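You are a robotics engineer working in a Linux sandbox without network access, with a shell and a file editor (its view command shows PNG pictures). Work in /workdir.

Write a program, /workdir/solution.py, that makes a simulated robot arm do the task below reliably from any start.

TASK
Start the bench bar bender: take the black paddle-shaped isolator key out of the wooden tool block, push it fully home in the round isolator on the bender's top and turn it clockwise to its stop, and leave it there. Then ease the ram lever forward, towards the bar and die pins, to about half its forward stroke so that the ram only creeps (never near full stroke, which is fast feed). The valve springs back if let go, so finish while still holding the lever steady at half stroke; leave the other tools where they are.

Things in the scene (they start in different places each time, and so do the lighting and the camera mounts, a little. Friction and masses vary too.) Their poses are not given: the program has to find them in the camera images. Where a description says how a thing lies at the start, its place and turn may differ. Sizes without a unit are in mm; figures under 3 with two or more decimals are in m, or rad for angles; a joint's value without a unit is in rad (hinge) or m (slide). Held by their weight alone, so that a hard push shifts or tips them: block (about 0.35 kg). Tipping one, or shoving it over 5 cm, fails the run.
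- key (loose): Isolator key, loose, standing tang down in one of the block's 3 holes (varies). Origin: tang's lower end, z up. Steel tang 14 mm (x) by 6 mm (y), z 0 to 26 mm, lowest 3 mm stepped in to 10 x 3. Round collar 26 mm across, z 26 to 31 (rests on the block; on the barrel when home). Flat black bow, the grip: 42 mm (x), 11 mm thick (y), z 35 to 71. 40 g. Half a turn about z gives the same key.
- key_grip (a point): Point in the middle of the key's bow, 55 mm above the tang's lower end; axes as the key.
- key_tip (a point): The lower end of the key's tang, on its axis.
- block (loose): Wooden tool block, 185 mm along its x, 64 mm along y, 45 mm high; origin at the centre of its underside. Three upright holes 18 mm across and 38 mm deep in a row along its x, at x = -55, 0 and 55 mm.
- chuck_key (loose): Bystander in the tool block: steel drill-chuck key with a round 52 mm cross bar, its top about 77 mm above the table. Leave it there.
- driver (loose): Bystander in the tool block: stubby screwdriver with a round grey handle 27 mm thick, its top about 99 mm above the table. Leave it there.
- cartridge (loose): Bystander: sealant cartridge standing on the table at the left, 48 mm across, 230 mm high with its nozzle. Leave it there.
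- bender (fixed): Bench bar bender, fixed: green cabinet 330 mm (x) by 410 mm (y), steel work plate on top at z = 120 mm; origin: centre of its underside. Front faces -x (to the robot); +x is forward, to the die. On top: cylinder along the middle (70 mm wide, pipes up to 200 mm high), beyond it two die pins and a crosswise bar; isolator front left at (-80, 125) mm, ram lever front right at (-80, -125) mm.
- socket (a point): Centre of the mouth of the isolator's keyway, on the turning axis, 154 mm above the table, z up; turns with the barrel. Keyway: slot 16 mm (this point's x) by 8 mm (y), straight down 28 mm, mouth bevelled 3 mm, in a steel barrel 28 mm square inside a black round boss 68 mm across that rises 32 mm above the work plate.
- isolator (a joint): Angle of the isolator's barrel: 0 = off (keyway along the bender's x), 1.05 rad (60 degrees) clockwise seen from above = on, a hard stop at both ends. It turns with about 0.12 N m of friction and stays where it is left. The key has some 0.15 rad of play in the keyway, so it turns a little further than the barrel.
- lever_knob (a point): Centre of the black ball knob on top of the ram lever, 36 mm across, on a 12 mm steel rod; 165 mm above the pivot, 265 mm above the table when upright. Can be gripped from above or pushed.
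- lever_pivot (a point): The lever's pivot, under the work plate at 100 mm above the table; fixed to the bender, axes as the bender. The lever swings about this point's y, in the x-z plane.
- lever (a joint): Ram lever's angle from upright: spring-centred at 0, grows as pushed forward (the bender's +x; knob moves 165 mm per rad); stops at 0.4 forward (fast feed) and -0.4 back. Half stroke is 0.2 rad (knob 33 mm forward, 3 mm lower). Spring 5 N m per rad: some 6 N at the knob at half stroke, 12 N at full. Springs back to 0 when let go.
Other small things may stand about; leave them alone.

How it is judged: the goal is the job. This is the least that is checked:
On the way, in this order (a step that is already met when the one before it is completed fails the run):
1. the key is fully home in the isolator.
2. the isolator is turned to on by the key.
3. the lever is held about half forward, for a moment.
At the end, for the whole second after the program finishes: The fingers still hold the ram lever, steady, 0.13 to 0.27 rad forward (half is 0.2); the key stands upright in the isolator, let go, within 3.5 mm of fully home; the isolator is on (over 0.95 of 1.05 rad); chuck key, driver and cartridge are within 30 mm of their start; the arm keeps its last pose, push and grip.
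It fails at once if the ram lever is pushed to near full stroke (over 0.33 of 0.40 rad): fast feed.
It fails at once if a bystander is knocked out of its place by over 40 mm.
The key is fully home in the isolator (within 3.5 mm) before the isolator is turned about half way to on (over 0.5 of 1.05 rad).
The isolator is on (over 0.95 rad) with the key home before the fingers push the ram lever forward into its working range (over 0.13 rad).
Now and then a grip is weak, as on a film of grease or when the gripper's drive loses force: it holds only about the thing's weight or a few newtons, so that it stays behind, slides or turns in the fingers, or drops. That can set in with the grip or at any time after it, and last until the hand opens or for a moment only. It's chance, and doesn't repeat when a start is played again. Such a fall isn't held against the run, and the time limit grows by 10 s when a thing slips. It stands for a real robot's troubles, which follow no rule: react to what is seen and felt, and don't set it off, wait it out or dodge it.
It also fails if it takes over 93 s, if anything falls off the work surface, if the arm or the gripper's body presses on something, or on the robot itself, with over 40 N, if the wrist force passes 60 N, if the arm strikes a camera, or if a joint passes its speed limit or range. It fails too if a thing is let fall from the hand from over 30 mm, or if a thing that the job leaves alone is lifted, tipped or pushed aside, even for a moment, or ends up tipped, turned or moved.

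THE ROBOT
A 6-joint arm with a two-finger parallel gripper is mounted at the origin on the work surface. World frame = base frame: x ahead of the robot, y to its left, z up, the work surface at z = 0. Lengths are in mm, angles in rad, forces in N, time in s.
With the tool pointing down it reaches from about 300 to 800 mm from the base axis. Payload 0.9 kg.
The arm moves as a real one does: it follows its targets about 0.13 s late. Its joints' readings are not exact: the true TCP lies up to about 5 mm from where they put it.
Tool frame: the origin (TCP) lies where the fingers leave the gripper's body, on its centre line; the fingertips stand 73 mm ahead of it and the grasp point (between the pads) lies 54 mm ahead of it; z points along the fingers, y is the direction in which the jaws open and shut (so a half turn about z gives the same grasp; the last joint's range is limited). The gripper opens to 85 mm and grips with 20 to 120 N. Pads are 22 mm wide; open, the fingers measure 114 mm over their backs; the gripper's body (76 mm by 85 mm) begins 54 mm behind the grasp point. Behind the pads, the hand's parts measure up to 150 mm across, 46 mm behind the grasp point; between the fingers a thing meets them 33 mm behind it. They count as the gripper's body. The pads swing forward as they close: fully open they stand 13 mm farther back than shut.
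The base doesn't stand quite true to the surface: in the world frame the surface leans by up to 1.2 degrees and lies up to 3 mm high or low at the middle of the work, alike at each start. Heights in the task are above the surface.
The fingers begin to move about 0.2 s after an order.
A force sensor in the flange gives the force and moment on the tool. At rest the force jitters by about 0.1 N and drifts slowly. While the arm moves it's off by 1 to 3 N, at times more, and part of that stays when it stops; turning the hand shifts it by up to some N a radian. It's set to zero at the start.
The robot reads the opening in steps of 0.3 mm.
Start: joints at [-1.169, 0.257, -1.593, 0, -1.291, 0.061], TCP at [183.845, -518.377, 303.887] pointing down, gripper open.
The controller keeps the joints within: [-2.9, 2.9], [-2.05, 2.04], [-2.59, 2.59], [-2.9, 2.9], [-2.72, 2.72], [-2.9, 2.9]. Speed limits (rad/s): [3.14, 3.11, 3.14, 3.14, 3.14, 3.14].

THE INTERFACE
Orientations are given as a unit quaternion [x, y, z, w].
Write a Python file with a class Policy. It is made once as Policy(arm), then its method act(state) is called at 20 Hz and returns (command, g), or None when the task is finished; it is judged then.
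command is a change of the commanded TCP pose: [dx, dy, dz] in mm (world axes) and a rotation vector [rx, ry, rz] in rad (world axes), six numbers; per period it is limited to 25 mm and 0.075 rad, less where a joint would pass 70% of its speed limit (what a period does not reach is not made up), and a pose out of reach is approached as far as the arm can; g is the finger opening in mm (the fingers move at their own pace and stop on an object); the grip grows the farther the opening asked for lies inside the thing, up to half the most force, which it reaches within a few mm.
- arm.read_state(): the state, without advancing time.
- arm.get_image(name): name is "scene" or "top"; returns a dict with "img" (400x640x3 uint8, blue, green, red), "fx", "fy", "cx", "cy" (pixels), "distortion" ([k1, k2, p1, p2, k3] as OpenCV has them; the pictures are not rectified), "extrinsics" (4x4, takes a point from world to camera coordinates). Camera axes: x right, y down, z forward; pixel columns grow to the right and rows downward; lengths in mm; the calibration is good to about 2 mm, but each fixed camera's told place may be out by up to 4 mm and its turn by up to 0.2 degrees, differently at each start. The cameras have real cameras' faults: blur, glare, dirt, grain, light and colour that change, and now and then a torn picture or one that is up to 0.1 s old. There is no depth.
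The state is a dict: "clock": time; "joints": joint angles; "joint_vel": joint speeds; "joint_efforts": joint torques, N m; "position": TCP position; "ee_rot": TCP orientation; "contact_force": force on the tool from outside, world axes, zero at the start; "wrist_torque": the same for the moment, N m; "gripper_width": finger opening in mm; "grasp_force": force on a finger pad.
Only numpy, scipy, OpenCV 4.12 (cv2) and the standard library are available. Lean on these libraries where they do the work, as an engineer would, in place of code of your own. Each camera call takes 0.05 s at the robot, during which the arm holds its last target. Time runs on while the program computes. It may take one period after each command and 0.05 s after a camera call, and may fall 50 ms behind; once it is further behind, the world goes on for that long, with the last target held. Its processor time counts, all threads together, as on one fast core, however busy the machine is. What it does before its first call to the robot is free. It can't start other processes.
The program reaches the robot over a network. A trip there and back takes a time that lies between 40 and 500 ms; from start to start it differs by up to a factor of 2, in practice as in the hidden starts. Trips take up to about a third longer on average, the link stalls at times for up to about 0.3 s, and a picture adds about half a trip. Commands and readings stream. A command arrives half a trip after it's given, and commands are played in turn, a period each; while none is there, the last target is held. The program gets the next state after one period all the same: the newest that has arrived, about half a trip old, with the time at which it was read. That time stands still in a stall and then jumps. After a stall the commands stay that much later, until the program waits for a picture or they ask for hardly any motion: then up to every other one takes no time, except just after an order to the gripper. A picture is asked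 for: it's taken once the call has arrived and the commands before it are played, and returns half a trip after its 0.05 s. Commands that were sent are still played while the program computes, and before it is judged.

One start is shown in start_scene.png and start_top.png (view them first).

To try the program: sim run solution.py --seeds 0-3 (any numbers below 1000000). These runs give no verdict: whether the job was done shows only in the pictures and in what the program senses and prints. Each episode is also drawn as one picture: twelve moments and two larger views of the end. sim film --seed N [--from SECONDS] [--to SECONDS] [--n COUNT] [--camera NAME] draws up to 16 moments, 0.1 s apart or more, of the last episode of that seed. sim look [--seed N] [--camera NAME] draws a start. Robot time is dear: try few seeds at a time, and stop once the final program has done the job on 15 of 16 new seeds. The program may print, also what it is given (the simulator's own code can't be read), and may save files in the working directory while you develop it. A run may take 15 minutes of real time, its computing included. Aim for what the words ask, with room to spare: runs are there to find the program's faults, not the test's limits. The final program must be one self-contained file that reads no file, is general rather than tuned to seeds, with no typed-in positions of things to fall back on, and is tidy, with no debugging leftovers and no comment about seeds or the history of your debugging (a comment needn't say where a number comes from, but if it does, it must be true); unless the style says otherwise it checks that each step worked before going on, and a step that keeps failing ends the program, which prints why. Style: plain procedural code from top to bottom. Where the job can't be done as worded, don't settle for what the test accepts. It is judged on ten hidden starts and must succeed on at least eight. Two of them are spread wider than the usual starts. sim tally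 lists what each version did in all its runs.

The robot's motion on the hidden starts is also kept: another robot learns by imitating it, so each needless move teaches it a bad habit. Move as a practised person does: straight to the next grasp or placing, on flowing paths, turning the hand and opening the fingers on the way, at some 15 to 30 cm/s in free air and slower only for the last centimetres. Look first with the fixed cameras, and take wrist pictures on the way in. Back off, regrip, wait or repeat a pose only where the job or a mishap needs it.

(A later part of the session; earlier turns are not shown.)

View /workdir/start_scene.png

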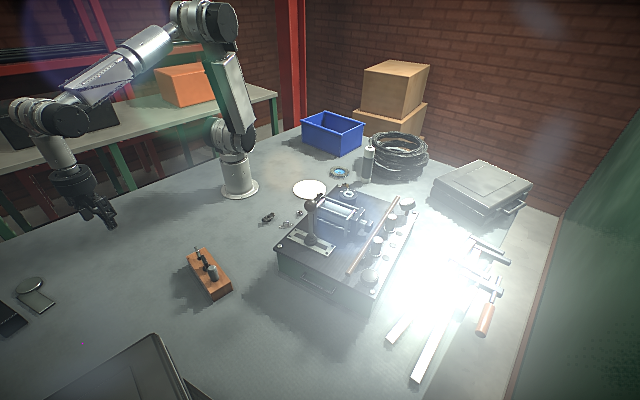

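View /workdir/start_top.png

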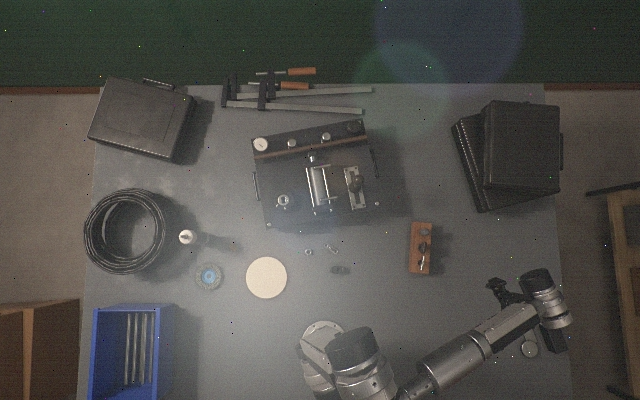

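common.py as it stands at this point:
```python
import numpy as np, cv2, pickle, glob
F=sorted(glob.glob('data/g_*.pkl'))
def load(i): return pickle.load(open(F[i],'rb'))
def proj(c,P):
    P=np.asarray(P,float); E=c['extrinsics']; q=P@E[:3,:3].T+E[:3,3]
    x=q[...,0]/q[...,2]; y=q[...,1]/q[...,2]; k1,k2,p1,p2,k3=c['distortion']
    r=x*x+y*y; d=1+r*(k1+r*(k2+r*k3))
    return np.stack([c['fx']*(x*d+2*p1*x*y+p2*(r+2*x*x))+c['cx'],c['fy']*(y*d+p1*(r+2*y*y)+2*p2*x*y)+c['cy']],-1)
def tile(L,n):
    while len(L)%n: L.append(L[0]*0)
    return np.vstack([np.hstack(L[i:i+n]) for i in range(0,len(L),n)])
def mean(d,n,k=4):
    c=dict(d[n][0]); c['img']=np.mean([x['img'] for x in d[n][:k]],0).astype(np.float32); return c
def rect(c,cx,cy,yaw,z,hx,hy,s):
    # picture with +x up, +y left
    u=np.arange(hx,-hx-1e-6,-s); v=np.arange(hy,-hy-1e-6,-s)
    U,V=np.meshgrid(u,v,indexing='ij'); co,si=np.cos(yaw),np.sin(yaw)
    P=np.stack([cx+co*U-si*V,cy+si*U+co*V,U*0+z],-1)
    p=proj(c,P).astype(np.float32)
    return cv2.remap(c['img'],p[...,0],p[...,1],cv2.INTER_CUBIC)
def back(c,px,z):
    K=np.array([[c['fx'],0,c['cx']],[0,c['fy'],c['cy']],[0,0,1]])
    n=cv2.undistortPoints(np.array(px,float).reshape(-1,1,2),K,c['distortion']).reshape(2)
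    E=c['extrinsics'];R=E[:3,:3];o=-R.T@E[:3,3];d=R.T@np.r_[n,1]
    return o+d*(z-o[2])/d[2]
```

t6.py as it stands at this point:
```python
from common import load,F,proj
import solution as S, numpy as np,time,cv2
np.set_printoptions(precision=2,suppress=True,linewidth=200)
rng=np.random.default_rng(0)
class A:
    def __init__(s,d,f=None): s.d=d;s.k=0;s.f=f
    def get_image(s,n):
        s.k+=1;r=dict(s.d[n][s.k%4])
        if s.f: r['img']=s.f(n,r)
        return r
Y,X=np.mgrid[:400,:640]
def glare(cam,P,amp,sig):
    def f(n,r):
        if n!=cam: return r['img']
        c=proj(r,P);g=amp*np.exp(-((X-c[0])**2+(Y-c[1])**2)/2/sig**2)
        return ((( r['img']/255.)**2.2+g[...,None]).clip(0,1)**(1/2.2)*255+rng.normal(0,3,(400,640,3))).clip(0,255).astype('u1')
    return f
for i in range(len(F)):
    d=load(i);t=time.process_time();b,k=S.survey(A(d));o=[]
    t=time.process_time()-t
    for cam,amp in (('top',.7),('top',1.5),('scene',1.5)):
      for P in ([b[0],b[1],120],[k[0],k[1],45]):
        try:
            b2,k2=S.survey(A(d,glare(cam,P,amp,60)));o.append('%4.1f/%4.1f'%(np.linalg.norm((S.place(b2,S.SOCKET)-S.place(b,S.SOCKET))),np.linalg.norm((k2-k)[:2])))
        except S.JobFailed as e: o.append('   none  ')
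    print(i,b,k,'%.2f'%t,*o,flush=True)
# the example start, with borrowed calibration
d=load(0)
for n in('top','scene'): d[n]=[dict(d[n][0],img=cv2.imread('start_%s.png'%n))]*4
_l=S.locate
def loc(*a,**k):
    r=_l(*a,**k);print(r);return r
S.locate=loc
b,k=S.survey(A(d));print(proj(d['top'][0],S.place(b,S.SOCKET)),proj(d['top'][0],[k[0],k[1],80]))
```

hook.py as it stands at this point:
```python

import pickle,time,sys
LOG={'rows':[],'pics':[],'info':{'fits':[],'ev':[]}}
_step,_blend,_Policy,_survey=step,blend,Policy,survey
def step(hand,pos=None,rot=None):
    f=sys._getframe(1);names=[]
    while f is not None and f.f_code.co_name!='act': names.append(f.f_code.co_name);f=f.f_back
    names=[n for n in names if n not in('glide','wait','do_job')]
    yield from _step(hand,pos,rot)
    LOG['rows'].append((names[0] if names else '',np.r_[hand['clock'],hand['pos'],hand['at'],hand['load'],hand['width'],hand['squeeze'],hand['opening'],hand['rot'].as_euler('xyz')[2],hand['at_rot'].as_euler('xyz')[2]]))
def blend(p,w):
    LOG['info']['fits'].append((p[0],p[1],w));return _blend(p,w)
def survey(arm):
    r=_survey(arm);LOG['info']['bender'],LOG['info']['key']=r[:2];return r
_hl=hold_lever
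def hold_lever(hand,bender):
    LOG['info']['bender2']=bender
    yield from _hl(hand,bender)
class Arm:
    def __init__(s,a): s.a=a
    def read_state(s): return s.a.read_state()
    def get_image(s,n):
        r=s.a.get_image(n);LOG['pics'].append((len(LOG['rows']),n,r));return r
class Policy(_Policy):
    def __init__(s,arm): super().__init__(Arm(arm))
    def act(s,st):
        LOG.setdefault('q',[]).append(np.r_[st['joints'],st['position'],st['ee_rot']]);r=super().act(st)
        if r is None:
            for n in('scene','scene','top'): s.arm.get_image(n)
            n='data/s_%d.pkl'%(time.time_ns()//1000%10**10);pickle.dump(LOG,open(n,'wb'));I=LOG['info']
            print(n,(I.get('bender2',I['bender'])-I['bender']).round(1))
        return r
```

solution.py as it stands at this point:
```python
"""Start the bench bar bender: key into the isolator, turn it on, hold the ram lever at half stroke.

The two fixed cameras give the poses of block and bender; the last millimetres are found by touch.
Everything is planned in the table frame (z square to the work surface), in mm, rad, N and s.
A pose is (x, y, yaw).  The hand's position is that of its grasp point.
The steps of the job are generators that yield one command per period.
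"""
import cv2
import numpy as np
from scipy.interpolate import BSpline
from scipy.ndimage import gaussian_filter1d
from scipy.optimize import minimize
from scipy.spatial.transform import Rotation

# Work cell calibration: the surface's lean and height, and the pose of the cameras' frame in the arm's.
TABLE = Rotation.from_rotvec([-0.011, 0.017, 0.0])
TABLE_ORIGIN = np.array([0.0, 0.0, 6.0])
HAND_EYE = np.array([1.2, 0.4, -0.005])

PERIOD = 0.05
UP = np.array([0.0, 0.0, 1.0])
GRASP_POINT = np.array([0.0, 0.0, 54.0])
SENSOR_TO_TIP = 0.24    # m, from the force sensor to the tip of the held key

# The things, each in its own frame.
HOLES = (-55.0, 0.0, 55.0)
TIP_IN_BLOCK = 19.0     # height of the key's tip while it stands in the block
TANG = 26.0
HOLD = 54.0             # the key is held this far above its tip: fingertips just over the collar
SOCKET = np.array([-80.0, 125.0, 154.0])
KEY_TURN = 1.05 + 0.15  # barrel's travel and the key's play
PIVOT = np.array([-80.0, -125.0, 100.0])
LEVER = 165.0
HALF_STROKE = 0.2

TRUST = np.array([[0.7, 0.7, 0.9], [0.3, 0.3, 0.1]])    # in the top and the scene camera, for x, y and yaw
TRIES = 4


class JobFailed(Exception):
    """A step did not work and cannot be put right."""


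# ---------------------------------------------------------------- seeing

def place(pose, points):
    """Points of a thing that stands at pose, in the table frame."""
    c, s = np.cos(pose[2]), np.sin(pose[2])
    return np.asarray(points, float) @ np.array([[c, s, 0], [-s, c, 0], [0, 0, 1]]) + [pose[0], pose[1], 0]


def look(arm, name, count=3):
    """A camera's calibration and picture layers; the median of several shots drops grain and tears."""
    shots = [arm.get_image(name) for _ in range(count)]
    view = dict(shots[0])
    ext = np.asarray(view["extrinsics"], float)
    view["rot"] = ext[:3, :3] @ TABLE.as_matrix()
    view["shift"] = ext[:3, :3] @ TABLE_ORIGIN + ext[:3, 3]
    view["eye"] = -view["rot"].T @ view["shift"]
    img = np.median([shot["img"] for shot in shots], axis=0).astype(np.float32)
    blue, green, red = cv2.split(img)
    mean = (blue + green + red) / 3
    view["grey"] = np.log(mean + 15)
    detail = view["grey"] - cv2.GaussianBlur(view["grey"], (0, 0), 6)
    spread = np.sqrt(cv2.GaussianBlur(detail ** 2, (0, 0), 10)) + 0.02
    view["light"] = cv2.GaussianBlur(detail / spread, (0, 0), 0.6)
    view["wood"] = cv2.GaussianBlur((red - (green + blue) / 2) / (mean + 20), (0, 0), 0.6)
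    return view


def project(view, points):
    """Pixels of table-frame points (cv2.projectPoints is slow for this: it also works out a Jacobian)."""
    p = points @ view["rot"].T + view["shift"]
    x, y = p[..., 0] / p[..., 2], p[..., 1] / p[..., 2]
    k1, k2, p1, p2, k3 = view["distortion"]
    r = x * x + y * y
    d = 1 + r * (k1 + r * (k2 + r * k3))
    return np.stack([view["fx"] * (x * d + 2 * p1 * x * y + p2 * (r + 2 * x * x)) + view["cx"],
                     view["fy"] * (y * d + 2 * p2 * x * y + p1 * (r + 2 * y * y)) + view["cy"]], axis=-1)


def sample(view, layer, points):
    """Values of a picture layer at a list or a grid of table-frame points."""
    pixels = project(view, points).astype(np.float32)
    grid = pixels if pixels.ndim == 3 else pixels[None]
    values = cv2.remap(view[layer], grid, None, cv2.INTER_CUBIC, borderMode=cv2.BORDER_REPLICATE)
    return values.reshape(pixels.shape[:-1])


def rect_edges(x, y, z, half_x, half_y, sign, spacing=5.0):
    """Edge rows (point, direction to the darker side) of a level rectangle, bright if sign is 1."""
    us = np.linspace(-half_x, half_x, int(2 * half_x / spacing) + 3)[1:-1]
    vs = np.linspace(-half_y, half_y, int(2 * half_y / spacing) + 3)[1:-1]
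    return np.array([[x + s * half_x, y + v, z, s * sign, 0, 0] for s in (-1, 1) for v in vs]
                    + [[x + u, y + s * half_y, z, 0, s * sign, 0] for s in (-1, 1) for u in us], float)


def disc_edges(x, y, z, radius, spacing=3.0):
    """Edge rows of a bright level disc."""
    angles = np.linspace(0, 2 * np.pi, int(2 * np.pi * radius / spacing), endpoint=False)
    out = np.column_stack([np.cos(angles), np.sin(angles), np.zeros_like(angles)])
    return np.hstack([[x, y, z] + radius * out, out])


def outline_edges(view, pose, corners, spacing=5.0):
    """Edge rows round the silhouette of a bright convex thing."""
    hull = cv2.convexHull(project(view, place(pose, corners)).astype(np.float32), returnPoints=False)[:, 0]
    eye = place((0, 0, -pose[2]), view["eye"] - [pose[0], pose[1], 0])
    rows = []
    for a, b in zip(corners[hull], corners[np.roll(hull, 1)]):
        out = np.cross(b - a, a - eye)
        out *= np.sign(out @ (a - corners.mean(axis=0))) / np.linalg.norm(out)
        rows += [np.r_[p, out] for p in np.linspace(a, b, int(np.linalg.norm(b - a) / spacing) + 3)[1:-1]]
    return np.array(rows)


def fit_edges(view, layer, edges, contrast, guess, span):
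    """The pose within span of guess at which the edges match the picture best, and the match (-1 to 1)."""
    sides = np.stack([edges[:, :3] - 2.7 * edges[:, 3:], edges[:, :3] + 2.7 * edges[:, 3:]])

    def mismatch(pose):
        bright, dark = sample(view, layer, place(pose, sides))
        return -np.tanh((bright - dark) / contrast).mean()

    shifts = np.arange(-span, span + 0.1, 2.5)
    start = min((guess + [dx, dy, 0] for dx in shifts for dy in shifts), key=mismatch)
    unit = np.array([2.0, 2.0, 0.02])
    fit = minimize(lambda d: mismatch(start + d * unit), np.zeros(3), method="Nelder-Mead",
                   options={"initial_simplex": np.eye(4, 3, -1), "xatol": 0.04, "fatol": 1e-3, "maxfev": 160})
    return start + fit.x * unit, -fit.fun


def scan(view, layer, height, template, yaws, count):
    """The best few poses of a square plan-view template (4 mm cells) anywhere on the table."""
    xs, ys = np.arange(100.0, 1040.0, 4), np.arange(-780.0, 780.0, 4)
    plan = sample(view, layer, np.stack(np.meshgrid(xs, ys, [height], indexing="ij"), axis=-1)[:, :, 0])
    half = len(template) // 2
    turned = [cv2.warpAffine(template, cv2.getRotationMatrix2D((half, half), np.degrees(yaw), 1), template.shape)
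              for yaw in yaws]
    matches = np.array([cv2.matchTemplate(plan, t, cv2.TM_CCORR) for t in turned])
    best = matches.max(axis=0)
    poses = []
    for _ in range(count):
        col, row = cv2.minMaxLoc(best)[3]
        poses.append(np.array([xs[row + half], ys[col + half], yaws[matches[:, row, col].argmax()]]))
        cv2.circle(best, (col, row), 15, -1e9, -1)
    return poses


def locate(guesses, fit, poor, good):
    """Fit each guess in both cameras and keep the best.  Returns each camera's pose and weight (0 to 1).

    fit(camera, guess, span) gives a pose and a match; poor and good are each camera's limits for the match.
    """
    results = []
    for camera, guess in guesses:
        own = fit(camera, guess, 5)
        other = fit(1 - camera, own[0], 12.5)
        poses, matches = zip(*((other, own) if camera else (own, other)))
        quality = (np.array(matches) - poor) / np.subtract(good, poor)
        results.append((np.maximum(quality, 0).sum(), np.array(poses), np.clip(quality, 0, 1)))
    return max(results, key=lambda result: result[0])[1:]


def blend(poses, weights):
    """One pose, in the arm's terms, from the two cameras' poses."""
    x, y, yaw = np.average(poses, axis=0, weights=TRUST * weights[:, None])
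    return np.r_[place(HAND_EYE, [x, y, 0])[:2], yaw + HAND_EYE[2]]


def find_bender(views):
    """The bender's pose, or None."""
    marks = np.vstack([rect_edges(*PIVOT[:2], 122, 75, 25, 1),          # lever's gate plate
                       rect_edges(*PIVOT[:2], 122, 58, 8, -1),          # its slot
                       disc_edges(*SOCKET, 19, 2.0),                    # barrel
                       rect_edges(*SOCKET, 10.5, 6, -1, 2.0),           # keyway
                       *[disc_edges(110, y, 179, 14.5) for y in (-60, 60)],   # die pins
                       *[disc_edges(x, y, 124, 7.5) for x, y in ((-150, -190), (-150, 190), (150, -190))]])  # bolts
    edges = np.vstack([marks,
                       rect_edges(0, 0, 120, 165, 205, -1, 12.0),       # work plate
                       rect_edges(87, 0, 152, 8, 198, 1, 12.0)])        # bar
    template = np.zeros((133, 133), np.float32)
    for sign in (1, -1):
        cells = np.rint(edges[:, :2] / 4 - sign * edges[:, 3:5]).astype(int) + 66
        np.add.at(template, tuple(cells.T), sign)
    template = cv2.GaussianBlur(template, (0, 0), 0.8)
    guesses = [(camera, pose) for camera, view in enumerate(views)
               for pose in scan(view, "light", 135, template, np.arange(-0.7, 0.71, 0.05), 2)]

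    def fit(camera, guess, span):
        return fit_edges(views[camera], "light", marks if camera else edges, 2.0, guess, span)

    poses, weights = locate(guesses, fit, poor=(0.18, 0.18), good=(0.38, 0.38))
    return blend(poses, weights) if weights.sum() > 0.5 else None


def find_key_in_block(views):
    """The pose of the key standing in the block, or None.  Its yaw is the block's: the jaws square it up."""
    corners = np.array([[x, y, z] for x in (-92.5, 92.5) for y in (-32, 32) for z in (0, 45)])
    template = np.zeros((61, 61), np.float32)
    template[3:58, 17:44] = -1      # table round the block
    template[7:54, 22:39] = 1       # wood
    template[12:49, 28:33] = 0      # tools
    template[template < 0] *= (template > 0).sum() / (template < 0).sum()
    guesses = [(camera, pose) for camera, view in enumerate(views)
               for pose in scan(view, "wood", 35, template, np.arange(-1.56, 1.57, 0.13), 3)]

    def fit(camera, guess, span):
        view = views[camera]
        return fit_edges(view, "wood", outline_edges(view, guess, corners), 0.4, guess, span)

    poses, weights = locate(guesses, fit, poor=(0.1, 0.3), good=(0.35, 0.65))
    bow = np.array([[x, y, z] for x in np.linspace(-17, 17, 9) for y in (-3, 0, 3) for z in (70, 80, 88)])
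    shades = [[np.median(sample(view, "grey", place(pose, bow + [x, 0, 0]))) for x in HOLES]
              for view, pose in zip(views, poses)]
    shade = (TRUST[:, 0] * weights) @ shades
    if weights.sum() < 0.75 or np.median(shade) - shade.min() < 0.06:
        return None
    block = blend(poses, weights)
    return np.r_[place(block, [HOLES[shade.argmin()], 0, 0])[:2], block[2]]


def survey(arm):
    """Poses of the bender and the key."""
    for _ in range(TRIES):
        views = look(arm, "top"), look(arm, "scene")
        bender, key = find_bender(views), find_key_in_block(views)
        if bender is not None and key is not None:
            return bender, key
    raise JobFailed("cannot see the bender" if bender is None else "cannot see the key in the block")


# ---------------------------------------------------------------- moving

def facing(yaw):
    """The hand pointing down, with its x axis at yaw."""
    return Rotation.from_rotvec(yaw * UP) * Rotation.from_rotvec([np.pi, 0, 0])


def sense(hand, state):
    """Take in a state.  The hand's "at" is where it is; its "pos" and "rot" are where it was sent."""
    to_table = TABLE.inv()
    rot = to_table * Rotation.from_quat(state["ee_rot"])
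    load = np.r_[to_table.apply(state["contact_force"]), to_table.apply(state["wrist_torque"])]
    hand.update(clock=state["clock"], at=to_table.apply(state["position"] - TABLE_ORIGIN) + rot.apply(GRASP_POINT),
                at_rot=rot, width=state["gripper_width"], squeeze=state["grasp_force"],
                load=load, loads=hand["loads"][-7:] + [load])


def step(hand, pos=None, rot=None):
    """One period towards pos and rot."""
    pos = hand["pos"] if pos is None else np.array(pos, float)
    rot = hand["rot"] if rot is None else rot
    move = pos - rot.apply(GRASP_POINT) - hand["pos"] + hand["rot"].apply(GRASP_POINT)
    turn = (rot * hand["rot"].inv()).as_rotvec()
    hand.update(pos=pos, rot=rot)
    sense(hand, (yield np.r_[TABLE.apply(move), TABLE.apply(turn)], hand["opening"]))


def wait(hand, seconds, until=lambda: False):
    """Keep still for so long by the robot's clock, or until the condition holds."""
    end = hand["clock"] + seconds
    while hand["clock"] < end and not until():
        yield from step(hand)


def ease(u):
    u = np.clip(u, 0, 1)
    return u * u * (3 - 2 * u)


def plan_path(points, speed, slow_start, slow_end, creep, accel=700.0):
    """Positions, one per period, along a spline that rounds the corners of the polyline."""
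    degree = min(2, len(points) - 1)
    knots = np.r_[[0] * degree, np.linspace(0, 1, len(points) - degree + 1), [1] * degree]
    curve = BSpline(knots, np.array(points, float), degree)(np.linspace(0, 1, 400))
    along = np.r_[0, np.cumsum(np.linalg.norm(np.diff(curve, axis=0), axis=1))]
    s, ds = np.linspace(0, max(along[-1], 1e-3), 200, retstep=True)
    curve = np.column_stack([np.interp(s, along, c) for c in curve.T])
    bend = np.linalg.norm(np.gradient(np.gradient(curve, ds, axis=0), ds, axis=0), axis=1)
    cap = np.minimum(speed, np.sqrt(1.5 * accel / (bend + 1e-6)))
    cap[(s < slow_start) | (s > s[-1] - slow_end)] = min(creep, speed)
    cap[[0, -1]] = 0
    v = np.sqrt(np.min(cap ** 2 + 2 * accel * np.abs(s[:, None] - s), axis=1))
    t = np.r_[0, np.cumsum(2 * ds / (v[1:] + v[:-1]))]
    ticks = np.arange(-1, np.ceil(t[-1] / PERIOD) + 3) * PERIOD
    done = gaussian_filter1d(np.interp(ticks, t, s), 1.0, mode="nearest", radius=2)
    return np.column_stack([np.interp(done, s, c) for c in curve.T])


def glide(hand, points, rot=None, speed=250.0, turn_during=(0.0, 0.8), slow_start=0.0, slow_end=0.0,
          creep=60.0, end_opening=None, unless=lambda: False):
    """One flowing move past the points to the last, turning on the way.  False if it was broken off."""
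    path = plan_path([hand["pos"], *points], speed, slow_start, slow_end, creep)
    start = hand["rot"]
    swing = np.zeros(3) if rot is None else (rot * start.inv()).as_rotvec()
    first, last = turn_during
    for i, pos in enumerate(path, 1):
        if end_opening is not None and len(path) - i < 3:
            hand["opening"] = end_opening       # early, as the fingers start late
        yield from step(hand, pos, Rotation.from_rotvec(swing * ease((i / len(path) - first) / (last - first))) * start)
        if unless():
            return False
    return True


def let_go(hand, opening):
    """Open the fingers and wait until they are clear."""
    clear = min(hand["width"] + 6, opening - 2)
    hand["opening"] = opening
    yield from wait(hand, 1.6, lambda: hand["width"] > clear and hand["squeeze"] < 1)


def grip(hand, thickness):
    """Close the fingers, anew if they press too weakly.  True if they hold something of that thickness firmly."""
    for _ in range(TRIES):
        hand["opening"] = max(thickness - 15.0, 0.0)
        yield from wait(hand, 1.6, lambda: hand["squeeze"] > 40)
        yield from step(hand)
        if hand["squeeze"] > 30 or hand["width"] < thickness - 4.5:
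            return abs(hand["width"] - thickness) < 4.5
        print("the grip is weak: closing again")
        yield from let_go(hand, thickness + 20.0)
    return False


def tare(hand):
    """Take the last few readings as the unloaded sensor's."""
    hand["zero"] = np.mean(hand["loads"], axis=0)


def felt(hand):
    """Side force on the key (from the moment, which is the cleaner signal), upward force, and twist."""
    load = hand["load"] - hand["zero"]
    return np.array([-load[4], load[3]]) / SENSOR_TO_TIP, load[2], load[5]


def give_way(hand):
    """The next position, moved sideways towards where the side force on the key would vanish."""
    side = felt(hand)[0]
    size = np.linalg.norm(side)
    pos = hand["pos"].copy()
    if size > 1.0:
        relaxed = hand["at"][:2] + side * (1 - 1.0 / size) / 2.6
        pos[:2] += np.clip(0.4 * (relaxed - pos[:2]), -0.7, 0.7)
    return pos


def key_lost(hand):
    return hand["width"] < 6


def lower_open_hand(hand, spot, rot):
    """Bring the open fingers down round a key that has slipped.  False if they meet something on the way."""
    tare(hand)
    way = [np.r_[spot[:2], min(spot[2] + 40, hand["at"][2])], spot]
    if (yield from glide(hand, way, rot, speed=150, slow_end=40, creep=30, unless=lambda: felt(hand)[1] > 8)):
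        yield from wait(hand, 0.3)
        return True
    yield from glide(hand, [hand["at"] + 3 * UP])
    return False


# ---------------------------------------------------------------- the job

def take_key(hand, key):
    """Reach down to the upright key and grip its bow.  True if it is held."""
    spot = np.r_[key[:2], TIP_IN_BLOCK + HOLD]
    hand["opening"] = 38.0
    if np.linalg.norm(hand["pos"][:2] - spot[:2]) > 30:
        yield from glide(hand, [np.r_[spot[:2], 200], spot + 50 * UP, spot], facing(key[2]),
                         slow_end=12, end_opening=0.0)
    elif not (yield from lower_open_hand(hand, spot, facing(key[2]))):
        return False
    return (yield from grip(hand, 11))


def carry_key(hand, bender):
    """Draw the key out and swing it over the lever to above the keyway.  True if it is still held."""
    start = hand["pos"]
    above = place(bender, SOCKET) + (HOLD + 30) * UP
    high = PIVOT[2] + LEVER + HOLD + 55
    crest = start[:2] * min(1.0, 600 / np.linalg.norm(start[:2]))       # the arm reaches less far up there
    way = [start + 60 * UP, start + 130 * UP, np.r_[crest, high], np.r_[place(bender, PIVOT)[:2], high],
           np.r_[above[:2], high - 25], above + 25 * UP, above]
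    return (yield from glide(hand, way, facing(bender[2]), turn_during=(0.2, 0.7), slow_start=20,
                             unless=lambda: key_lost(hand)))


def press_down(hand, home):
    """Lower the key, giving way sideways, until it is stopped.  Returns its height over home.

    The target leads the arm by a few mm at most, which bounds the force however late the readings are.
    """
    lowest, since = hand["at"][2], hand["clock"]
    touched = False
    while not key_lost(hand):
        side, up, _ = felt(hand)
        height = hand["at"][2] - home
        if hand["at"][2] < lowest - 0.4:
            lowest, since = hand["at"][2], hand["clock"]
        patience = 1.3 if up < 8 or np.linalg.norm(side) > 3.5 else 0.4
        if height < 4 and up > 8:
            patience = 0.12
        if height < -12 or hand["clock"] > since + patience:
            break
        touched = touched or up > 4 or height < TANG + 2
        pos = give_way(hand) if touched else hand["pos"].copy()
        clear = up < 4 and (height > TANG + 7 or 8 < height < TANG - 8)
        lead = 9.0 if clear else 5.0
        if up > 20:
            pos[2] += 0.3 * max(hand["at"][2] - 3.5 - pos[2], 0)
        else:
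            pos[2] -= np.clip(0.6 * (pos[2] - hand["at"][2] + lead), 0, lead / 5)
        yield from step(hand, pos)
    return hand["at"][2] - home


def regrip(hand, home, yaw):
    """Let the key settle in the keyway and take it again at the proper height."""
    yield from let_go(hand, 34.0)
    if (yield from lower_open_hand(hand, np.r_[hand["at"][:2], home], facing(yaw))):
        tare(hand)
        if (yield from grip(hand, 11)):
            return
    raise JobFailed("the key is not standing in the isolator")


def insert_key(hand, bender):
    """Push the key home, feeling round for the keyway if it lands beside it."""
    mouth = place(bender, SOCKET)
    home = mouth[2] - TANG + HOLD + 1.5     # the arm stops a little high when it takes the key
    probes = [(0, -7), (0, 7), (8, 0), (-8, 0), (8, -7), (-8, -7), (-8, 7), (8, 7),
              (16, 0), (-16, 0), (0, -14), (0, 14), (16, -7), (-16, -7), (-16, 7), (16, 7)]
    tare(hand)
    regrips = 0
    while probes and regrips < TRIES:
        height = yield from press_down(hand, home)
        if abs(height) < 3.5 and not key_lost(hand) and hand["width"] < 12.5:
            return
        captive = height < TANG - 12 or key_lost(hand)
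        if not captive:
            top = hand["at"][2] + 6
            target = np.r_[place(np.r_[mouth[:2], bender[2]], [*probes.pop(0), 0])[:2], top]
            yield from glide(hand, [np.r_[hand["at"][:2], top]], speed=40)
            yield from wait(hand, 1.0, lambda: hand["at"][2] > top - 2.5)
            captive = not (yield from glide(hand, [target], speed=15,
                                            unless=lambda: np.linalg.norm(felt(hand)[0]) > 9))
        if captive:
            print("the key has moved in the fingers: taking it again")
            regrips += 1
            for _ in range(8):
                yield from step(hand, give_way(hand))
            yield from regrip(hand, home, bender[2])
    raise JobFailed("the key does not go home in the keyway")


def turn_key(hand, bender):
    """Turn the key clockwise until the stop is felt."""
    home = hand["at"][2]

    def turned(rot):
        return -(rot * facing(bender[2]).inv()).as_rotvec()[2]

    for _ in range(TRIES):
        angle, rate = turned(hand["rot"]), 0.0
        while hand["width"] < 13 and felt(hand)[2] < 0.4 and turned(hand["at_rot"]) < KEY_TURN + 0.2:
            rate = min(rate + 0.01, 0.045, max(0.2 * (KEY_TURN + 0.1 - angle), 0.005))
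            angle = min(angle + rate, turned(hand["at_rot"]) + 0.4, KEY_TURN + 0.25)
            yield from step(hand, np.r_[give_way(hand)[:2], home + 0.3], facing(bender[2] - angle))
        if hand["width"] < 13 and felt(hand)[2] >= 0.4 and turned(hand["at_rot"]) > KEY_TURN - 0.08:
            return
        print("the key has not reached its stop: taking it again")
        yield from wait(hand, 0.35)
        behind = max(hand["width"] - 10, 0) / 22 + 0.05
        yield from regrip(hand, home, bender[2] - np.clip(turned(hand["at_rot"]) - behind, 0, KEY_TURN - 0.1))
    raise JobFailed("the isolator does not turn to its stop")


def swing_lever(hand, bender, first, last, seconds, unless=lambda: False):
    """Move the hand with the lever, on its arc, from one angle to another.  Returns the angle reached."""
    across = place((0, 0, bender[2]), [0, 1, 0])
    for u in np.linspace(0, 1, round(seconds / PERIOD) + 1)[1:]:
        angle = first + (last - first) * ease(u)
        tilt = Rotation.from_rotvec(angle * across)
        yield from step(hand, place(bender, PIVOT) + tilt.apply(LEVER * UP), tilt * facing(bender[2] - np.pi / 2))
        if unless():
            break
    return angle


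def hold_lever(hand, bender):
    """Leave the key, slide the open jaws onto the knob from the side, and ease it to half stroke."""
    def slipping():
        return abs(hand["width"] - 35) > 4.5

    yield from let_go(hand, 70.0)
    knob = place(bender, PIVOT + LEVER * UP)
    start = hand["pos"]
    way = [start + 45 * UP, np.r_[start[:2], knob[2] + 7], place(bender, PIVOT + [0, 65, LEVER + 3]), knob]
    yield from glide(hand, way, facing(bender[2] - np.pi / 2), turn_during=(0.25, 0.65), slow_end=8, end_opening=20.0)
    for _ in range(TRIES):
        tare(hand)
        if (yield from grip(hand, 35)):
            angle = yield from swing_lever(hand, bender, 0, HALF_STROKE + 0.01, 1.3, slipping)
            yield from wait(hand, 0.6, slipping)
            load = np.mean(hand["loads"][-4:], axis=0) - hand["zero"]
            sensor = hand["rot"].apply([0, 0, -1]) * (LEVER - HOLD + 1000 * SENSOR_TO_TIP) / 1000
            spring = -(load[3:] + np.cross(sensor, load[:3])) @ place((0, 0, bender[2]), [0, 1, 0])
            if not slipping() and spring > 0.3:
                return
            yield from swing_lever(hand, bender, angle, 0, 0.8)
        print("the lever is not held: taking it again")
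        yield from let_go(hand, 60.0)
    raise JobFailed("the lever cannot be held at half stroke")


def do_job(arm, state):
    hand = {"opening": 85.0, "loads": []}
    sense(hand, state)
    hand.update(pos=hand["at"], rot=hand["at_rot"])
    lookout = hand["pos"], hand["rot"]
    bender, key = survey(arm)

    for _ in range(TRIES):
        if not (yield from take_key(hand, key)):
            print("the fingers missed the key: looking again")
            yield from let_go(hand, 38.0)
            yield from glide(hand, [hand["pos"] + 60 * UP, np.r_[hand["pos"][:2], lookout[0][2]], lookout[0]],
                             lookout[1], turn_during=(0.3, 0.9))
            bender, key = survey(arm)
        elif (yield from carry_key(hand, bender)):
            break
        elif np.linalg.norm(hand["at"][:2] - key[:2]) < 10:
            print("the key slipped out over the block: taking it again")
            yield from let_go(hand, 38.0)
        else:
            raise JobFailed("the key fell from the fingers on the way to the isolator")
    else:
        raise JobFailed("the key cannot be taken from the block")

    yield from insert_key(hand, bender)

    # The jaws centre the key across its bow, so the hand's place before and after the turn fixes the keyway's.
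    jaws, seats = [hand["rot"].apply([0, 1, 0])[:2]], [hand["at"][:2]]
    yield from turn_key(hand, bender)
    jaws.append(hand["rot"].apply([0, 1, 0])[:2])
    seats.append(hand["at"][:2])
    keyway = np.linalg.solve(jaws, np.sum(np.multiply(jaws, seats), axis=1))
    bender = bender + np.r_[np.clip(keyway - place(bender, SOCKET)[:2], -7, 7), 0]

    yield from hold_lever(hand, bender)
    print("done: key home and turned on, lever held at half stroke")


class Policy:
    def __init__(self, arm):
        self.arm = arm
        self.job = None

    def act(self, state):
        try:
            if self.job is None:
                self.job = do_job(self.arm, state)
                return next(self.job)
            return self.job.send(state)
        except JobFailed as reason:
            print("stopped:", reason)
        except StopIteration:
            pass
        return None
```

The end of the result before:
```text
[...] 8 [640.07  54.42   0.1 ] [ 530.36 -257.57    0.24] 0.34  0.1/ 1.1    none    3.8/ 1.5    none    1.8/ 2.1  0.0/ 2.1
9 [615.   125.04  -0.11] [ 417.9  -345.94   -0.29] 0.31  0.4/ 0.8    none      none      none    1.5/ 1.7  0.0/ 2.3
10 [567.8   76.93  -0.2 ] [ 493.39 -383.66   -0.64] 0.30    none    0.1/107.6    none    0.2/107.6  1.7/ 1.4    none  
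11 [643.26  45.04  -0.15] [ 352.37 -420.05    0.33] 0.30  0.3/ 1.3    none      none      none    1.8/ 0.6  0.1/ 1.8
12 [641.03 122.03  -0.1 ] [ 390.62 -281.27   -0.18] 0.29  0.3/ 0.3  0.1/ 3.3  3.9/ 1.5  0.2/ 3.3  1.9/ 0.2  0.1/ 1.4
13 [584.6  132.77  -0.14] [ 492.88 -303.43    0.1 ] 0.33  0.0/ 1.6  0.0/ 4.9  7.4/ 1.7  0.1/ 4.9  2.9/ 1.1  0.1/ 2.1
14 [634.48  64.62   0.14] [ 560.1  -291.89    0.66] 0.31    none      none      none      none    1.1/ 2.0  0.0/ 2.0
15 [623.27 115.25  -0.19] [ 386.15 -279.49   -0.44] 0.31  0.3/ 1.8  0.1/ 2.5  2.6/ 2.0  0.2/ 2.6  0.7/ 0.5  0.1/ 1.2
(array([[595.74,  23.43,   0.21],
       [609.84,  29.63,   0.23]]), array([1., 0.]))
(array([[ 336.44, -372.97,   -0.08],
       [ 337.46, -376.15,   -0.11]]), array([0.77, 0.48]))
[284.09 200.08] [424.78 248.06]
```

```bash
cd /workdir; cat > t8.py <<'E'
from common import load,F
import solution as S
from solution import *
from itertools import permutations
np.set_printoptions(precision=2,suppress=True,linewidth=200)
class A:
    def __init__(s,d): s.d=d;s.k=0
    def get_image(s,n): s.k+=1;return s.d[n][s.k%4]
def box(hx,hy,lo,hi): return np.array([[x,y,z] for x in(-hx,hx) for y in(-hy,hy) for z in(lo,hi)],float)
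def post(r,lo,hi): return np.vstack([disc_edges(0,0,z,r,4.0)[:,:3] for z in(lo,hi)])
def silhouette(view,pose,solids):
    m=np.zeros(view['grey'].shape,np.uint8)
    for c in solids: cv2.fillConvexPoly(m,cv2.convexHull(np.rint(16*project(view,place(pose,c))).astype(np.int32)),255,cv2.LINE_8,4)
    return m
tools=[[box(20,4,54,89),post(12,45,50)],[post(12,46,98)],[box(25,2,69,73),post(7,45,46),post(4,45,76)]]
truth=[0,2,0,1,1,0,1,0,2,0,2,0,1,0,0,0]
_l=S.locate;got=[]
def loc(*a,**k):
    r=_l(*a,**k);got.append(r);return r
S.locate=loc
for i in range(16):
    a=A(load(i));views=look(a,'top'),look(a,'scene');find_key_in_block(views);poses=got[-1][0];o=[]
    for v,p in zip(views,poses):
        on=silhouette(v,p,[box(89,29,2,44)])>0;sc=np.zeros(3)-1
        for order in permutations(range(3)):
            m=silhouette(v,p,[c+[HOLES[h],0,0] for h,t in zip(order,tools) for c in t]).astype('f4')
            sc[order[0]]=max(sc[order[0]],-np.corrcoef(cv2.GaussianBlur(m,(0,0),.8)[on],v['wood'][on])[0,1])
        o.append(sc-sc[truth[i]])
    print(i,*o)
_l2=got.clear()
for i in range(16):
    a=A(load(i));views=look(a,'top'),look(a,'scene')
    ns={}
    def loc2(g,fit,**k):
        print(i,[(c,round(fit(c,p,5)[1],2)) for c,p in g]);return _l(g,fit,**k)
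    S.locate=loc2;find_bender(views);find_key_in_block(views)
E
python3 t8.py
```

```text
0 [ 0.   -0.12 -0.11] [ 0.   -0.14 -0.1 ]
1 [-0.1  -0.02  0.  ] [-0.08 -0.08  0.  ]
2 [ 0.   -0.11 -0.06] [ 0.   -0.09 -0.09]
3 [-0.05  0.   -0.07] [-0.1   0.   -0.04]
4 [-0.07  0.   -0.09] [-0.02  0.   -0.14]
5 [ 0.   -0.1  -0.07] [ 0.   -0.14 -0.08]
6 [-0.07  0.    0.02] [-0.08  0.   -0.08]
7 [ 0.   -0.07 -0.01] [ 0.   -0.1  -0.07]
8 [-0.1   0.01  0.  ] [ 0.01 -0.14  0.  ]
9 [ 0.   -0.09 -0.05] [ 0.   -0.12 -0.04]
10 [-0.06 -0.05  0.  ] [-0.08 -0.12  0.  ]
11 [ 0.   -0.1  -0.06] [ 0.   -0.02 -0.06]
12 [-0.1   0.   -0.08] [-0.1   0.   -0.05]
13 [ 0.   -0.04 -0.08] [ 0.   -0.1  -0.07]
14 [ 0.   -0.07 -0.01] [ 0.   -0.04 -0.14]
15 [ 0.   -0.08 -0.05] [ 0.   -0.12 -0.04]
0 [(0, np.float64(0.44)), (0, np.float64(0.17)), (1, np.float64(0.09)), (1, np.float64(0.05))]
0 [(0, np.float64(0.42)), (0, np.float64(0.21)), (0, np.float64(0.19)), (1, np.float64(0.87)), (1, np.float64(0.21)), (1, np.float64(0.2))]
1 [(0, np.float64(0.51)), (0, np.float64(0.16)), (1, np.float64(0.15)), (1, np.float64(0.15))]
1 [(0, np.float64(0.37)), (0, np.float64(0.19)), (0, np.float64(0.2)), (1, np.float64(0.55)), (1, np.float64(0.22)), (1, np.float64(0.28))]
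2 [(0, np.float64(0.52)), (0, np.float64(0.14)), (1, np.float64(0.33)), (1, np.float64(0.08))]
2 [(0, np.float64(0.22)), (0, np.float64(0.21)), (0, np.float64(0.37)), (1, np.float64(0.5)), (1, np.float64(0.22)), (1, np.float64(0.21))]
3 [(0, np.float64(0.53)), (0, np.float64(0.14)), (1, np.float64(0.09)), (1, np.float64(0.09))]
3 [(0, np.float64(0.36)), (0, np.float64(0.21)), (0, np.float64(0.2)), (1, np.float64(0.24)), (1, np.float64(0.32)), (1, np.float64(0.76))]
4 [(0, np.float64(0.54)), (0, np.float64(0.16)), (1, np.float64(0.13)), (1, np.float64(0.12))]
4 [(0, np.float64(0.49)), (0, np.float64(0.18)), (0, np.float64(0.29)), (1, np.float64(0.86)), (1, np.float64(0.2)), (1, np.float64(0.32))]
5 [(0, np.float64(0.55)), (0, np.float64(0.16)), (1, np.float64(0.09)), (1, np.float64(0.43))]
5 [(0, np.float64(0.21)), (0, np.float64(0.21)), (0, np.float64(0.39)), (1, np.float64(0.83)), (1, np.float64(0.35)), (1, np.float64(0.31))]
6 [(0, np.float64(0.54)), (0, np.float64(0.15)), (1, np.float64(0.15)), (1, np.float64(0.04))]
6 [(0, np.float64(0.42)), (0, np.float64(0.26)), (0, np.float64(0.22)), (1, np.float64(0.68)), (1, np.float64(0.3)), (1, np.float64(0.3))]
7 [(0, np.float64(0.55)), (0, np.float64(0.16)), (1, np.float64(0.13)), (1, np.float64(0.13))]
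7 [(0, np.float64(0.4)), (0, np.float64(0.23)), (0, np.float64(0.21)), (1, np.float64(0.73)), (1, np.float64(0.48)), (1, np.float64(0.48))]
8 [(0, np.float64(0.51)), (0, np.float64(0.14)), (1, np.float64(0.52)), (1, np.float64(0.11))]
8 [(0, np.float64(0.34)), (0, np.float64(0.16)), (0, np.float64(0.17)), (1, np.float64(0.37)), (1, np.float64(0.24)), (1, np.float64(0.31))]
9 [(0, np.float64(0.54)), (0, np.float64(0.17)), (1, np.float64(0.15)), (1, np.float64(0.06))]
9 [(0, np.float64(0.4)), (0, np.float64(0.22)), (0, np.float64(0.2)), (1, np.float64(0.77)), (1, np.float64(0.23)), (1, np.float64(0.21))]
10 [(0, np.float64(0.47)), (0, np.float64(0.14)), (1, np.float64(0.15)), (1, np.float64(0.14))]
10 [(0, np.float64(0.27)), (0, np.float64(0.12)), (0, np.float64(0.12)), (1, np.float64(0.79)), (1, np.float64(0.26)), (1, np.float64(0.34))]
11 [(0, np.float64(0.5)), (0, np.float64(0.11)), (1, np.float64(0.12)), (1, np.float64(0.09))]
11 [(0, np.float64(0.39)), (0, np.float64(0.28)), (0, np.float64(0.2)), (1, np.float64(0.37)), (1, np.float64(0.28)), (1, np.float64(0.2))]
12 [(0, np.float64(0.48)), (0, np.float64(0.16)), (1, np.float64(0.39)), (1, np.float64(0.11))]
12 [(0, np.float64(0.34)), (0, np.float64(0.23)), (0, np.float64(0.19)), (1, np.float64(0.67)), (1, np.float64(0.37)), (1, np.float64(0.22))]
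13 [(0, np.float64(0.51)), (0, np.float64(0.13)), (1, np.float64(0.37)), (1, np.float64(0.12))]
13 [(0, np.float64(0.42)), (0, np.float64(0.22)), (0, np.float64(0.2)), (1, np.float64(0.72)), (1, np.float64(0.19)), (1, np.float64(0.21))]
14 [(0, np.float64(0.51)), (0, np.float64(0.14)), (1, np.float64(0.11)), (1, np.float64(0.11))]
14 [(0, np.float64(0.22)), (0, np.float64(0.2)), (0, np.float64(0.31)), (1, np.float64(0.36)), (1, np.float64(0.28)), (1, np.float64(0.23))]
15 [(0, np.float64(0.47)), (0, np.float64(0.15)), (1, np.float64(0.46)), (1, np.float64(0.11))]
15 [(0, np.float64(0.36)), (0, np.float64(0.2)), (0, np.float64(0.21)), (1, np.float64(0.84)), (1, np.float64(0.2)), (1, np.float64(0.21))]
```

```bash
cd /workdir; python3 - <<'E'
s=open('solution.py').read()
def rep(a,b):
    global s
    assert s.count(a)==1,a
    s=s.replace(a,b)
def between(a,b,new):
    global s
    i=s.index(a);j=s.index(b,i);s=s[:i]+new+s[j:]
rep('import cv2\n','from itertools import permutations\n\nimport cv2\n')
rep('''def scan(view, layer, height, template, yaws, count):
    """The best few poses of a square plan-view template (4 mm cells) anywhere on the table."""
''','''def scan(view, layer, height, template, yaws, count):
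    """The best few poses of a square plan-view template (4 mm cells) anywhere on the table."""
''')
rep("cv2.matchTemplate(plan, t, cv2.TM_CCORR) for","cv2.matchTemplate(plan, t, cv2.TM_CCOEFF_NORMED) for")
between("    template = np.zeros((133, 133)","    def fit(camera, guess, span):\n        return",'''    yaws = np.arange(-0.7, 0.71, 0.05)
    level = edges[edges[:, 2] < 130]    # seen obliquely, only what lies on the plate keeps its place in a plan
    guesses = ([(0, pose) for pose in scan(views[0], "light", 135, edge_template(edges), yaws, 3)]
               + [(1, pose) for pose in scan(views[1], "light", 122, edge_template(level), yaws, 3)])

''')
rep('''def scan(''','''def edge_template(edges):
    """A plan view of the edges for scan."""
    half = int(np.linalg.norm(edges[:, :2], axis=1).max() / 4) + 3
    template = np.zeros((2 * half + 1, 2 * half + 1), np.float32)
    for sign in (1, -1):
        cells = np.rint(edges[:, :2] / 4 - sign * edges[:, 3:5]).astype(int) + half
        np.add.at(template, tuple(cells.T), sign)
    return cv2.GaussianBlur(template, (0, 0), 0.8)


def scan(''')
rep('''def find_key_in_block(views):''','''def box(half_x, half_y, low, high):
    return np.array([[x, y, z] for x in (-half_x, half_x) for y in (-half_y, half_y) for z in (low, high)], float)


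def post(radius, low, high):
    return np.vstack([disc_edges(0, 0, z, radius)[:, :3] for z in (low, high)])


def silhouette(view, pose, solids):
    """A mask of convex solids, each given by its corners."""
    mask = np.zeros(view["grey"].shape, np.uint8)
    for corners in solids:
        pixels = np.rint(16 * project(view, place(pose, corners))).astype(np.int32)
        cv2.fillConvexPoly(mask, cv2.convexHull(pixels), 255, shift=4)
    return mask


def key_likeness(view, block):
    """A score for each hole: how dark its tool is, and how well the tools' shapes fit with the key in it."""
    tools = ([box(20, 4, 54, 89), post(12, 45, 50)],                    # key
             [post(12, 46, 98)],                                        # screwdriver
             [box(25, 2, 69, 73), post(7, 45, 46), post(4, 45, 76)])    # chuck key
    on_block = silhouette(view, block, [box(89, 29, 2, 44)]) > 0
    wood = view["wood"][on_block]
    shape = np.zeros(3)
    for order in permutations(range(3)):
        solids = [solid + [HOLES[hole], 0, 0] for hole, tool in zip(order, tools) for solid in tool]
        cover = cv2.GaussianBlur(silhouette(view, block, solids), (0, 0), 0.8)[on_block]
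        shape[order[0]] = max(shape[order[0]], -np.corrcoef(cover, wood)[0, 1])
    bow = np.array([[x, y, z] for x in np.linspace(-17, 17, 9) for y in (-3, 0, 3) for z in (70, 80, 88)])
    shade = np.array([np.median(sample(view, "grey", place(block, bow + [x, 0, 0]))) for x in HOLES])
    return 4 * shape - shade


def find_key_in_block(views):''')
rep("    corners = np.array([[x, y, z] for x in (-92.5, 92.5) for y in (-32, 32) for z in (0, 45)])\n","")
between("    template[3:58, 17:44]","    guesses = [(camera","""    template[7:54, 22:39] = 1       # wood
    template[12:49, 28:33] = 0.4    # tools
""")
rep("np.arange(-1.56, 1.57, 0.13), 3)","np.arange(-1.56, 1.57, 0.13), 4)")
rep("outline_edges(view, guess, corners)","outline_edges(view, guess, box(92.5, 32, 0, 45))")
between("    poses, weights = locate(guesses, fit, poor=(0.1, 0.3)","def survey",'''    poses, weights = locate(guesses, fit, poor=(0.15, 0.35), good=(0.32, 0.65))
    if weights.sum() < 0.8:
        return None
    likeness = sum(trust * key_likeness(view, pose)
                   for trust, view, pose in zip(TRUST[:, 0] * weights, views, poses) if trust > 0)
    if likeness.max() - np.median(likeness) < 0.03:
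        return None
    block = blend(poses, weights)
    return np.r_[place(block, [HOLES[likeness.argmax()], 0, 0])[:2], block[2]]


''')
open('solution.py','w').write(s)
E
cat > t8.py <<'E'
from common import load,F
import solution as S
from solution import *
np.set_printoptions(precision=2,suppress=True,linewidth=200)
class A:
    def __init__(s,d): s.d=d;s.k=0
    def get_image(s,n): s.k+=1;return s.d[n][s.k%4]
_l=S.locate
for i in range(16):
    a=A(load(i));views=look(a,'top'),look(a,'scene');o=[];R=[]
    def loc2(g,fit,**k):
        o.append(np.array([fit(c,p,5)[1] for c,p in g]));r=_l(g,fit,**k);R.append(r);return r
    S.locate=loc2;find_bender(views);find_key_in_block(views)
    k=[key_likeness(v,p) for v,p in zip(views,R[1][0])]
    print(i,*o,*[x-x.max() for x in k])
E
python3 t8.py; python3 t6.py
```

```text
0 [0.44 0.17 0.14 0.38 0.11 0.14] [0.42 0.21 0.39 0.21 0.87 0.87 0.49 0.03] [ 0.   -1.01 -1.  ] [ 0.   -1.68 -1.33]
1 [0.51 0.16 0.15 0.16 0.4  0.1 ] [0.37 0.21 0.2  0.1  0.55 0.48 0.8  0.24] [-0.99 -0.61  0.  ] [-0.38 -1.34  0.  ]
2 [0.52 0.14 0.12 0.33 0.15 0.08] [0.37 0.22 0.12 0.19 0.77 0.46 0.31 0.2 ] [ 0.   -0.83 -0.46] [ 0.   -1.32 -1.17]
3 [0.53 0.14 0.15 0.45 0.12 0.07] [0.36 0.2  0.11 0.19 0.76 0.38 0.32 0.24] [-0.67  0.   -0.77] [-2.01  0.   -1.02]
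4 [0.54 0.16 0.17 0.51 0.14 0.16] [0.49 0.29 0.27 0.18 0.86 0.52 0.49 0.14] [-0.69  0.   -1.11] [-0.54  0.   -1.52]
5 [0.55 0.16 0.16 0.43 0.12 0.16] [0.39 0.12 0.29 0.19 0.83 0.44 0.29 0.15] [ 0.   -0.89 -0.67] [ 0.   -0.84 -1.15]
6 [0.54 0.15 0.14 0.15 0.18 0.12] [0.42 0.24 0.23 0.13 0.68 0.43 0.43 0.3 ] [-1.    0.   -0.45] [-0.38  0.   -1.29]
7 [0.55 0.16 0.14 0.07 0.1  0.11] [0.4  0.13 0.21 0.13 0.73 0.73 0.48 0.28] [ 0.   -1.05 -0.69] [ 0.   -0.61 -1.28]
8 [0.51 0.14 0.14 0.52 0.14 0.11] [0.34 0.19 0.18 0.19 0.37 0.15 0.37 0.3 ] [-0.99 -0.31  0.  ] [-1.11 -1.87  0.  ]
9 [0.54 0.17 0.18 0.42 0.15 0.16] [0.4  0.14 0.2  0.12 0.77 0.77 0.47 0.21] [ 0.   -0.85 -0.62] [ 0.   -0.61 -1.61]
10 [0.47 0.14 0.12 0.52 0.14 0.1 ] [0.27 0.15 0.11 0.16 0.79 0.46 0.78 0.33] [-0.71 -0.74  0.  ] [-0.04 -1.16  0.  ]
11 [0.5  0.11 0.17 0.44 0.1  0.15] [0.39 0.28 0.13 0.21 0.78 0.37 0.42 0.21] [ 0.   -0.81 -0.58] [ 0.   -0.97 -1.77]
12 [0.48 0.16 0.13 0.11 0.39 0.17] [0.34 0.19 0.11 0.23 0.67 0.37 0.35 0.24] [-0.84  0.   -1.03] [-1.39  0.   -1.57]
13 [0.51 0.13 0.17 0.37 0.13 0.14] [0.42 0.22 0.26 0.22 0.72 0.72 0.31 0.29] [ 0.   -0.9  -0.99] [ 0.   -1.53 -1.26]
14 [0.51 0.16 0.14 0.5  0.12 0.13] [0.31 0.11 0.09 0.21 0.36 0.28 0.27 0.26] [ 0.   -0.88 -0.44] [ 0.   -1.32 -1.53]
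15 [0.47 0.15 0.12 0.46 0.16 0.14] [0.36 0.18 0.18 0.18 0.84 0.84 0.54 0.32] [ 0.   -0.87 -0.71] [ 0.   -1.36 -1.18]
0 [607.24 133.71   0.17] [ 422.86 -410.41   -0.08] 0.44  0.1/ 0.4  0.1/ 6.7  5.7/ 0.6  0.1/ 6.8  2.3/ 0.1  0.2/ 2.8
1 [616.3   50.68  -0.2 ] [ 613.13 -333.96   -0.14] 0.46  0.3/ 0.5  0.1/ 1.8  2.8/ 1.2  0.3/ 2.0  1.2/ 0.7  0.1/ 1.1
2 [633.54 113.56  -0.09] [ 450.45 -429.44   -0.39] 0.43  0.1/ 0.3  0.1/ 2.0  0.8/ 0.4  0.1/ 2.1  0.2/ 0.1  0.1/ 0.7
3 [642.15  80.25  -0.18] [ 500.53 -296.15    0.21] 0.43  0.4/ 2.2  0.1/ 3.3  2.7/ 3.0  0.0/ 3.3  1.1/ 1.4  0.1/ 1.4
4 [583.52  54.87  -0.17] [ 426.05 -215.52   -0.02] 0.43  0.3/ 2.4  0.2/ 4.0  3.6/ 4.1  0.7/ 4.1  1.6/ 1.2  0.1/ 1.5
5 [567.69  43.79   0.03] [ 372.67 -414.07   -0.25] 0.45  0.3/ 0.4  0.0/ 2.9  2.7/ 0.7  0.1/ 2.9  1.0/ 0.0  0.1/ 1.4
6 [607.43  58.04  -0.05] [ 550.94 -360.2    -0.21] 0.44  0.3/ 1.3  0.1/ 3.5    none    0.2/ 3.5  0.4/ 0.8  0.2/ 1.4
7 [588.56 133.06   0.11] [ 495.27 -376.19   -0.44] 0.42  0.4/ 0.3  0.1/ 4.0    none    0.3/ 3.9  0.2/ 0.1  0.7/ 1.8
8 [640.07  54.42   0.1 ] [ 530.42 -257.59    0.24] 0.45  0.2/ 0.9  0.1/ 4.5  4.0/ 3.5    none    1.8/ 2.1  0.1/ 2.0
9 [615.   125.04  -0.11] [ 417.9  -345.94   -0.29] 0.45  0.4/ 0.4  0.2/ 5.6  4.4/ 1.1  0.2/ 5.6  1.5/ 1.8  0.0/ 2.3
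10 [567.9  76.9  -0.2] [ 493.37 -383.63   -0.64] 0.42  4.1/ 0.5    none    4.1/ 1.4    none    1.7/ 1.0    none  
11 [643.26  45.04  -0.15] [ 352.31 -419.75    0.32] 0.43  0.3/ 1.5  0.1/ 4.3  4.5/ 1.6  0.1/ 4.3  1.8/ 0.8  0.0/ 2.0
12 [641.12 121.93  -0.1 ] [ 390.66 -281.25   -0.18] 0.44  0.1/ 1.1  0.1/ 3.1  3.8/ 1.9  0.2/ 3.1  1.9/ 0.3  0.1/ 1.3
13 [584.69 132.78  -0.14] [ 492.88 -303.43    0.1 ] 0.44  0.1/ 1.5  0.2/ 4.9  7.2/ 2.0  0.0/ 4.9  2.9/ 1.3  0.1/ 2.1
14 [634.48  64.62   0.14] [ 560.33 -292.39    0.66] 0.42  0.3/ 3.7  0.0/ 4.8  2.6/ 4.5    none    1.1/ 1.8  0.0/ 1.8
15 [623.27 115.25  -0.19] [ 386.04 -279.95   -0.44] 0.43  0.3/ 1.0  0.1/ 2.9  2.5/ 3.0  0.1/ 2.9  0.7/ 0.5  0.1/ 0.8
(array([[595.74,  23.43,   0.21],
       [609.84,  29.63,   0.23]]), array([1., 0.]))
(array([[ 336.5 , -373.19,   -0.08],
       [ 337.91, -376.04,   -0.11]]), array([0.84, 0.39]))
[284.09 200.08] [424.79 248.04]
```

```bash
cd /workdir; cat > fault.py <<'E'

_s2=step; FS={'n':0,'done':False}
def step(hand,pos=None,rot=None):
    tag=LOG['rows'][-1][0] if LOG['rows'] else ''; want=hand['opening']; o=want
    if want>25 and FS['n']>0: FS['done']=True
    if not FS['done']:
        if 'stay' in FAULT and tag in('grip','carry_key') and hand['width']<14 and hand['pos'][2]<125 and (tag=='carry_key'): o=15;FS['n']+=1
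        if 'slide' in FAULT and tag=='carry_key' and hand['pos'][2]<86: o=14;FS['n']+=1
        if 'insert' in FAULT and tag in('press_down','insert_key'): o=10.9;FS['n']+=1
    if 'turn' in FAULT and tag=='turn_key' and FS.get('t',0)<200 and want<5:
        FS['t']=FS.get('t',0)+1
        if FS['t']>10: o=19
    if FS.get('t',0)>10 and want>25: FS['t']=999
    if 'lever' in FAULT and tag in('swing_lever','hold_lever') and want<25 and hand['squeeze']+FS.get('l',0)>20 and FS.get('l',0)<200:
        FS['l']=FS.get('l',0)+1+20*(FS.get('l',0)==0)
        if FS['l']>32: o=62
    if FS.get('l',0)>32 and want>25: FS['l']=999
    hand['opening']=o
    yield from _s2(hand,pos,rot)
    hand['opening']=want
_sv=survey
def survey(arm):
    b,k=_sv(arm)
    return (b+[-5,9,0] if 'off' in FAULT else b),k
E
sed -i "s/if n not in('glide','wait','do_job')/if n not in('glide','wait','do_job','step')/" hook.py
i=20; for f in stay,turn,lever slide insert off; do (cat solution.py hook.py; echo "FAULT='$f'"; cat fault.py) > f_$i.py; echo == $f; sim run f_$i.py --seeds $i | grep -v drawn; i=$((i+1)); done
```

```text
== stay,turn,lever
seed 20: ran (39.08 s, 0.38 s of it while the program computed)
  peaks (forces smoothed over 0.04 s; joint_speed as a share of its limit): {'wrist_N': 30.36, 'joint_speed': 0.4}
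  printed:
    the key slipped out over the block: taking it again
    the key has moved in the fingers: taking it again
    the key has not reached its stop: taking it again
    the lever is not held: taking it again
    the lever is not held: taking it again
    the lever is not held: taking it again
    the lever is not held: taking it again
    stopped: the lever cannot be held at half stroke
    data/s_8505747050.pkl [-1.9  0.8  0. ]
1 run
== slide
seed 21: ran (33.46 s, 0.36 s of it while the program computed)
  peaks (forces smoothed over 0.04 s; joint_speed as a share of its limit): {'wrist_N': 31.82, 'joint_speed': 0.27}
  printed:
    the key has moved in the fingers: taking it again
    done: key home and turned on, lever held at half stroke
    data/s_8545385236.pkl [-3.8 -2.5  0. ]
1 run
== insert
seed 22: ran (27.43 s, 0.38 s of it while the program computed)
  peaks (forces smoothed over 0.04 s; joint_speed as a share of its limit): {'wrist_N': 18.45, 'joint_speed': 0.27}
  printed:
    the key has moved in the fingers: taking it again
    done: key home and turned on, lever held at half stroke
    data/s_8578571590.pkl [2.3 0.8 0. ]
1 run
== off
seed 23: ran (26.05 s, 0.39 s of it while the program computed)
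  peaks (forces smoothed over 0.04 s; joint_speed as a share of its limit): {'wrist_N': 21.88, 'joint_speed': 0.27}
  printed:
    done: key home and turned on, lever held at half stroke
    data/s_8607820010.pkl [-1.3  2.   0. ]
1 run
```

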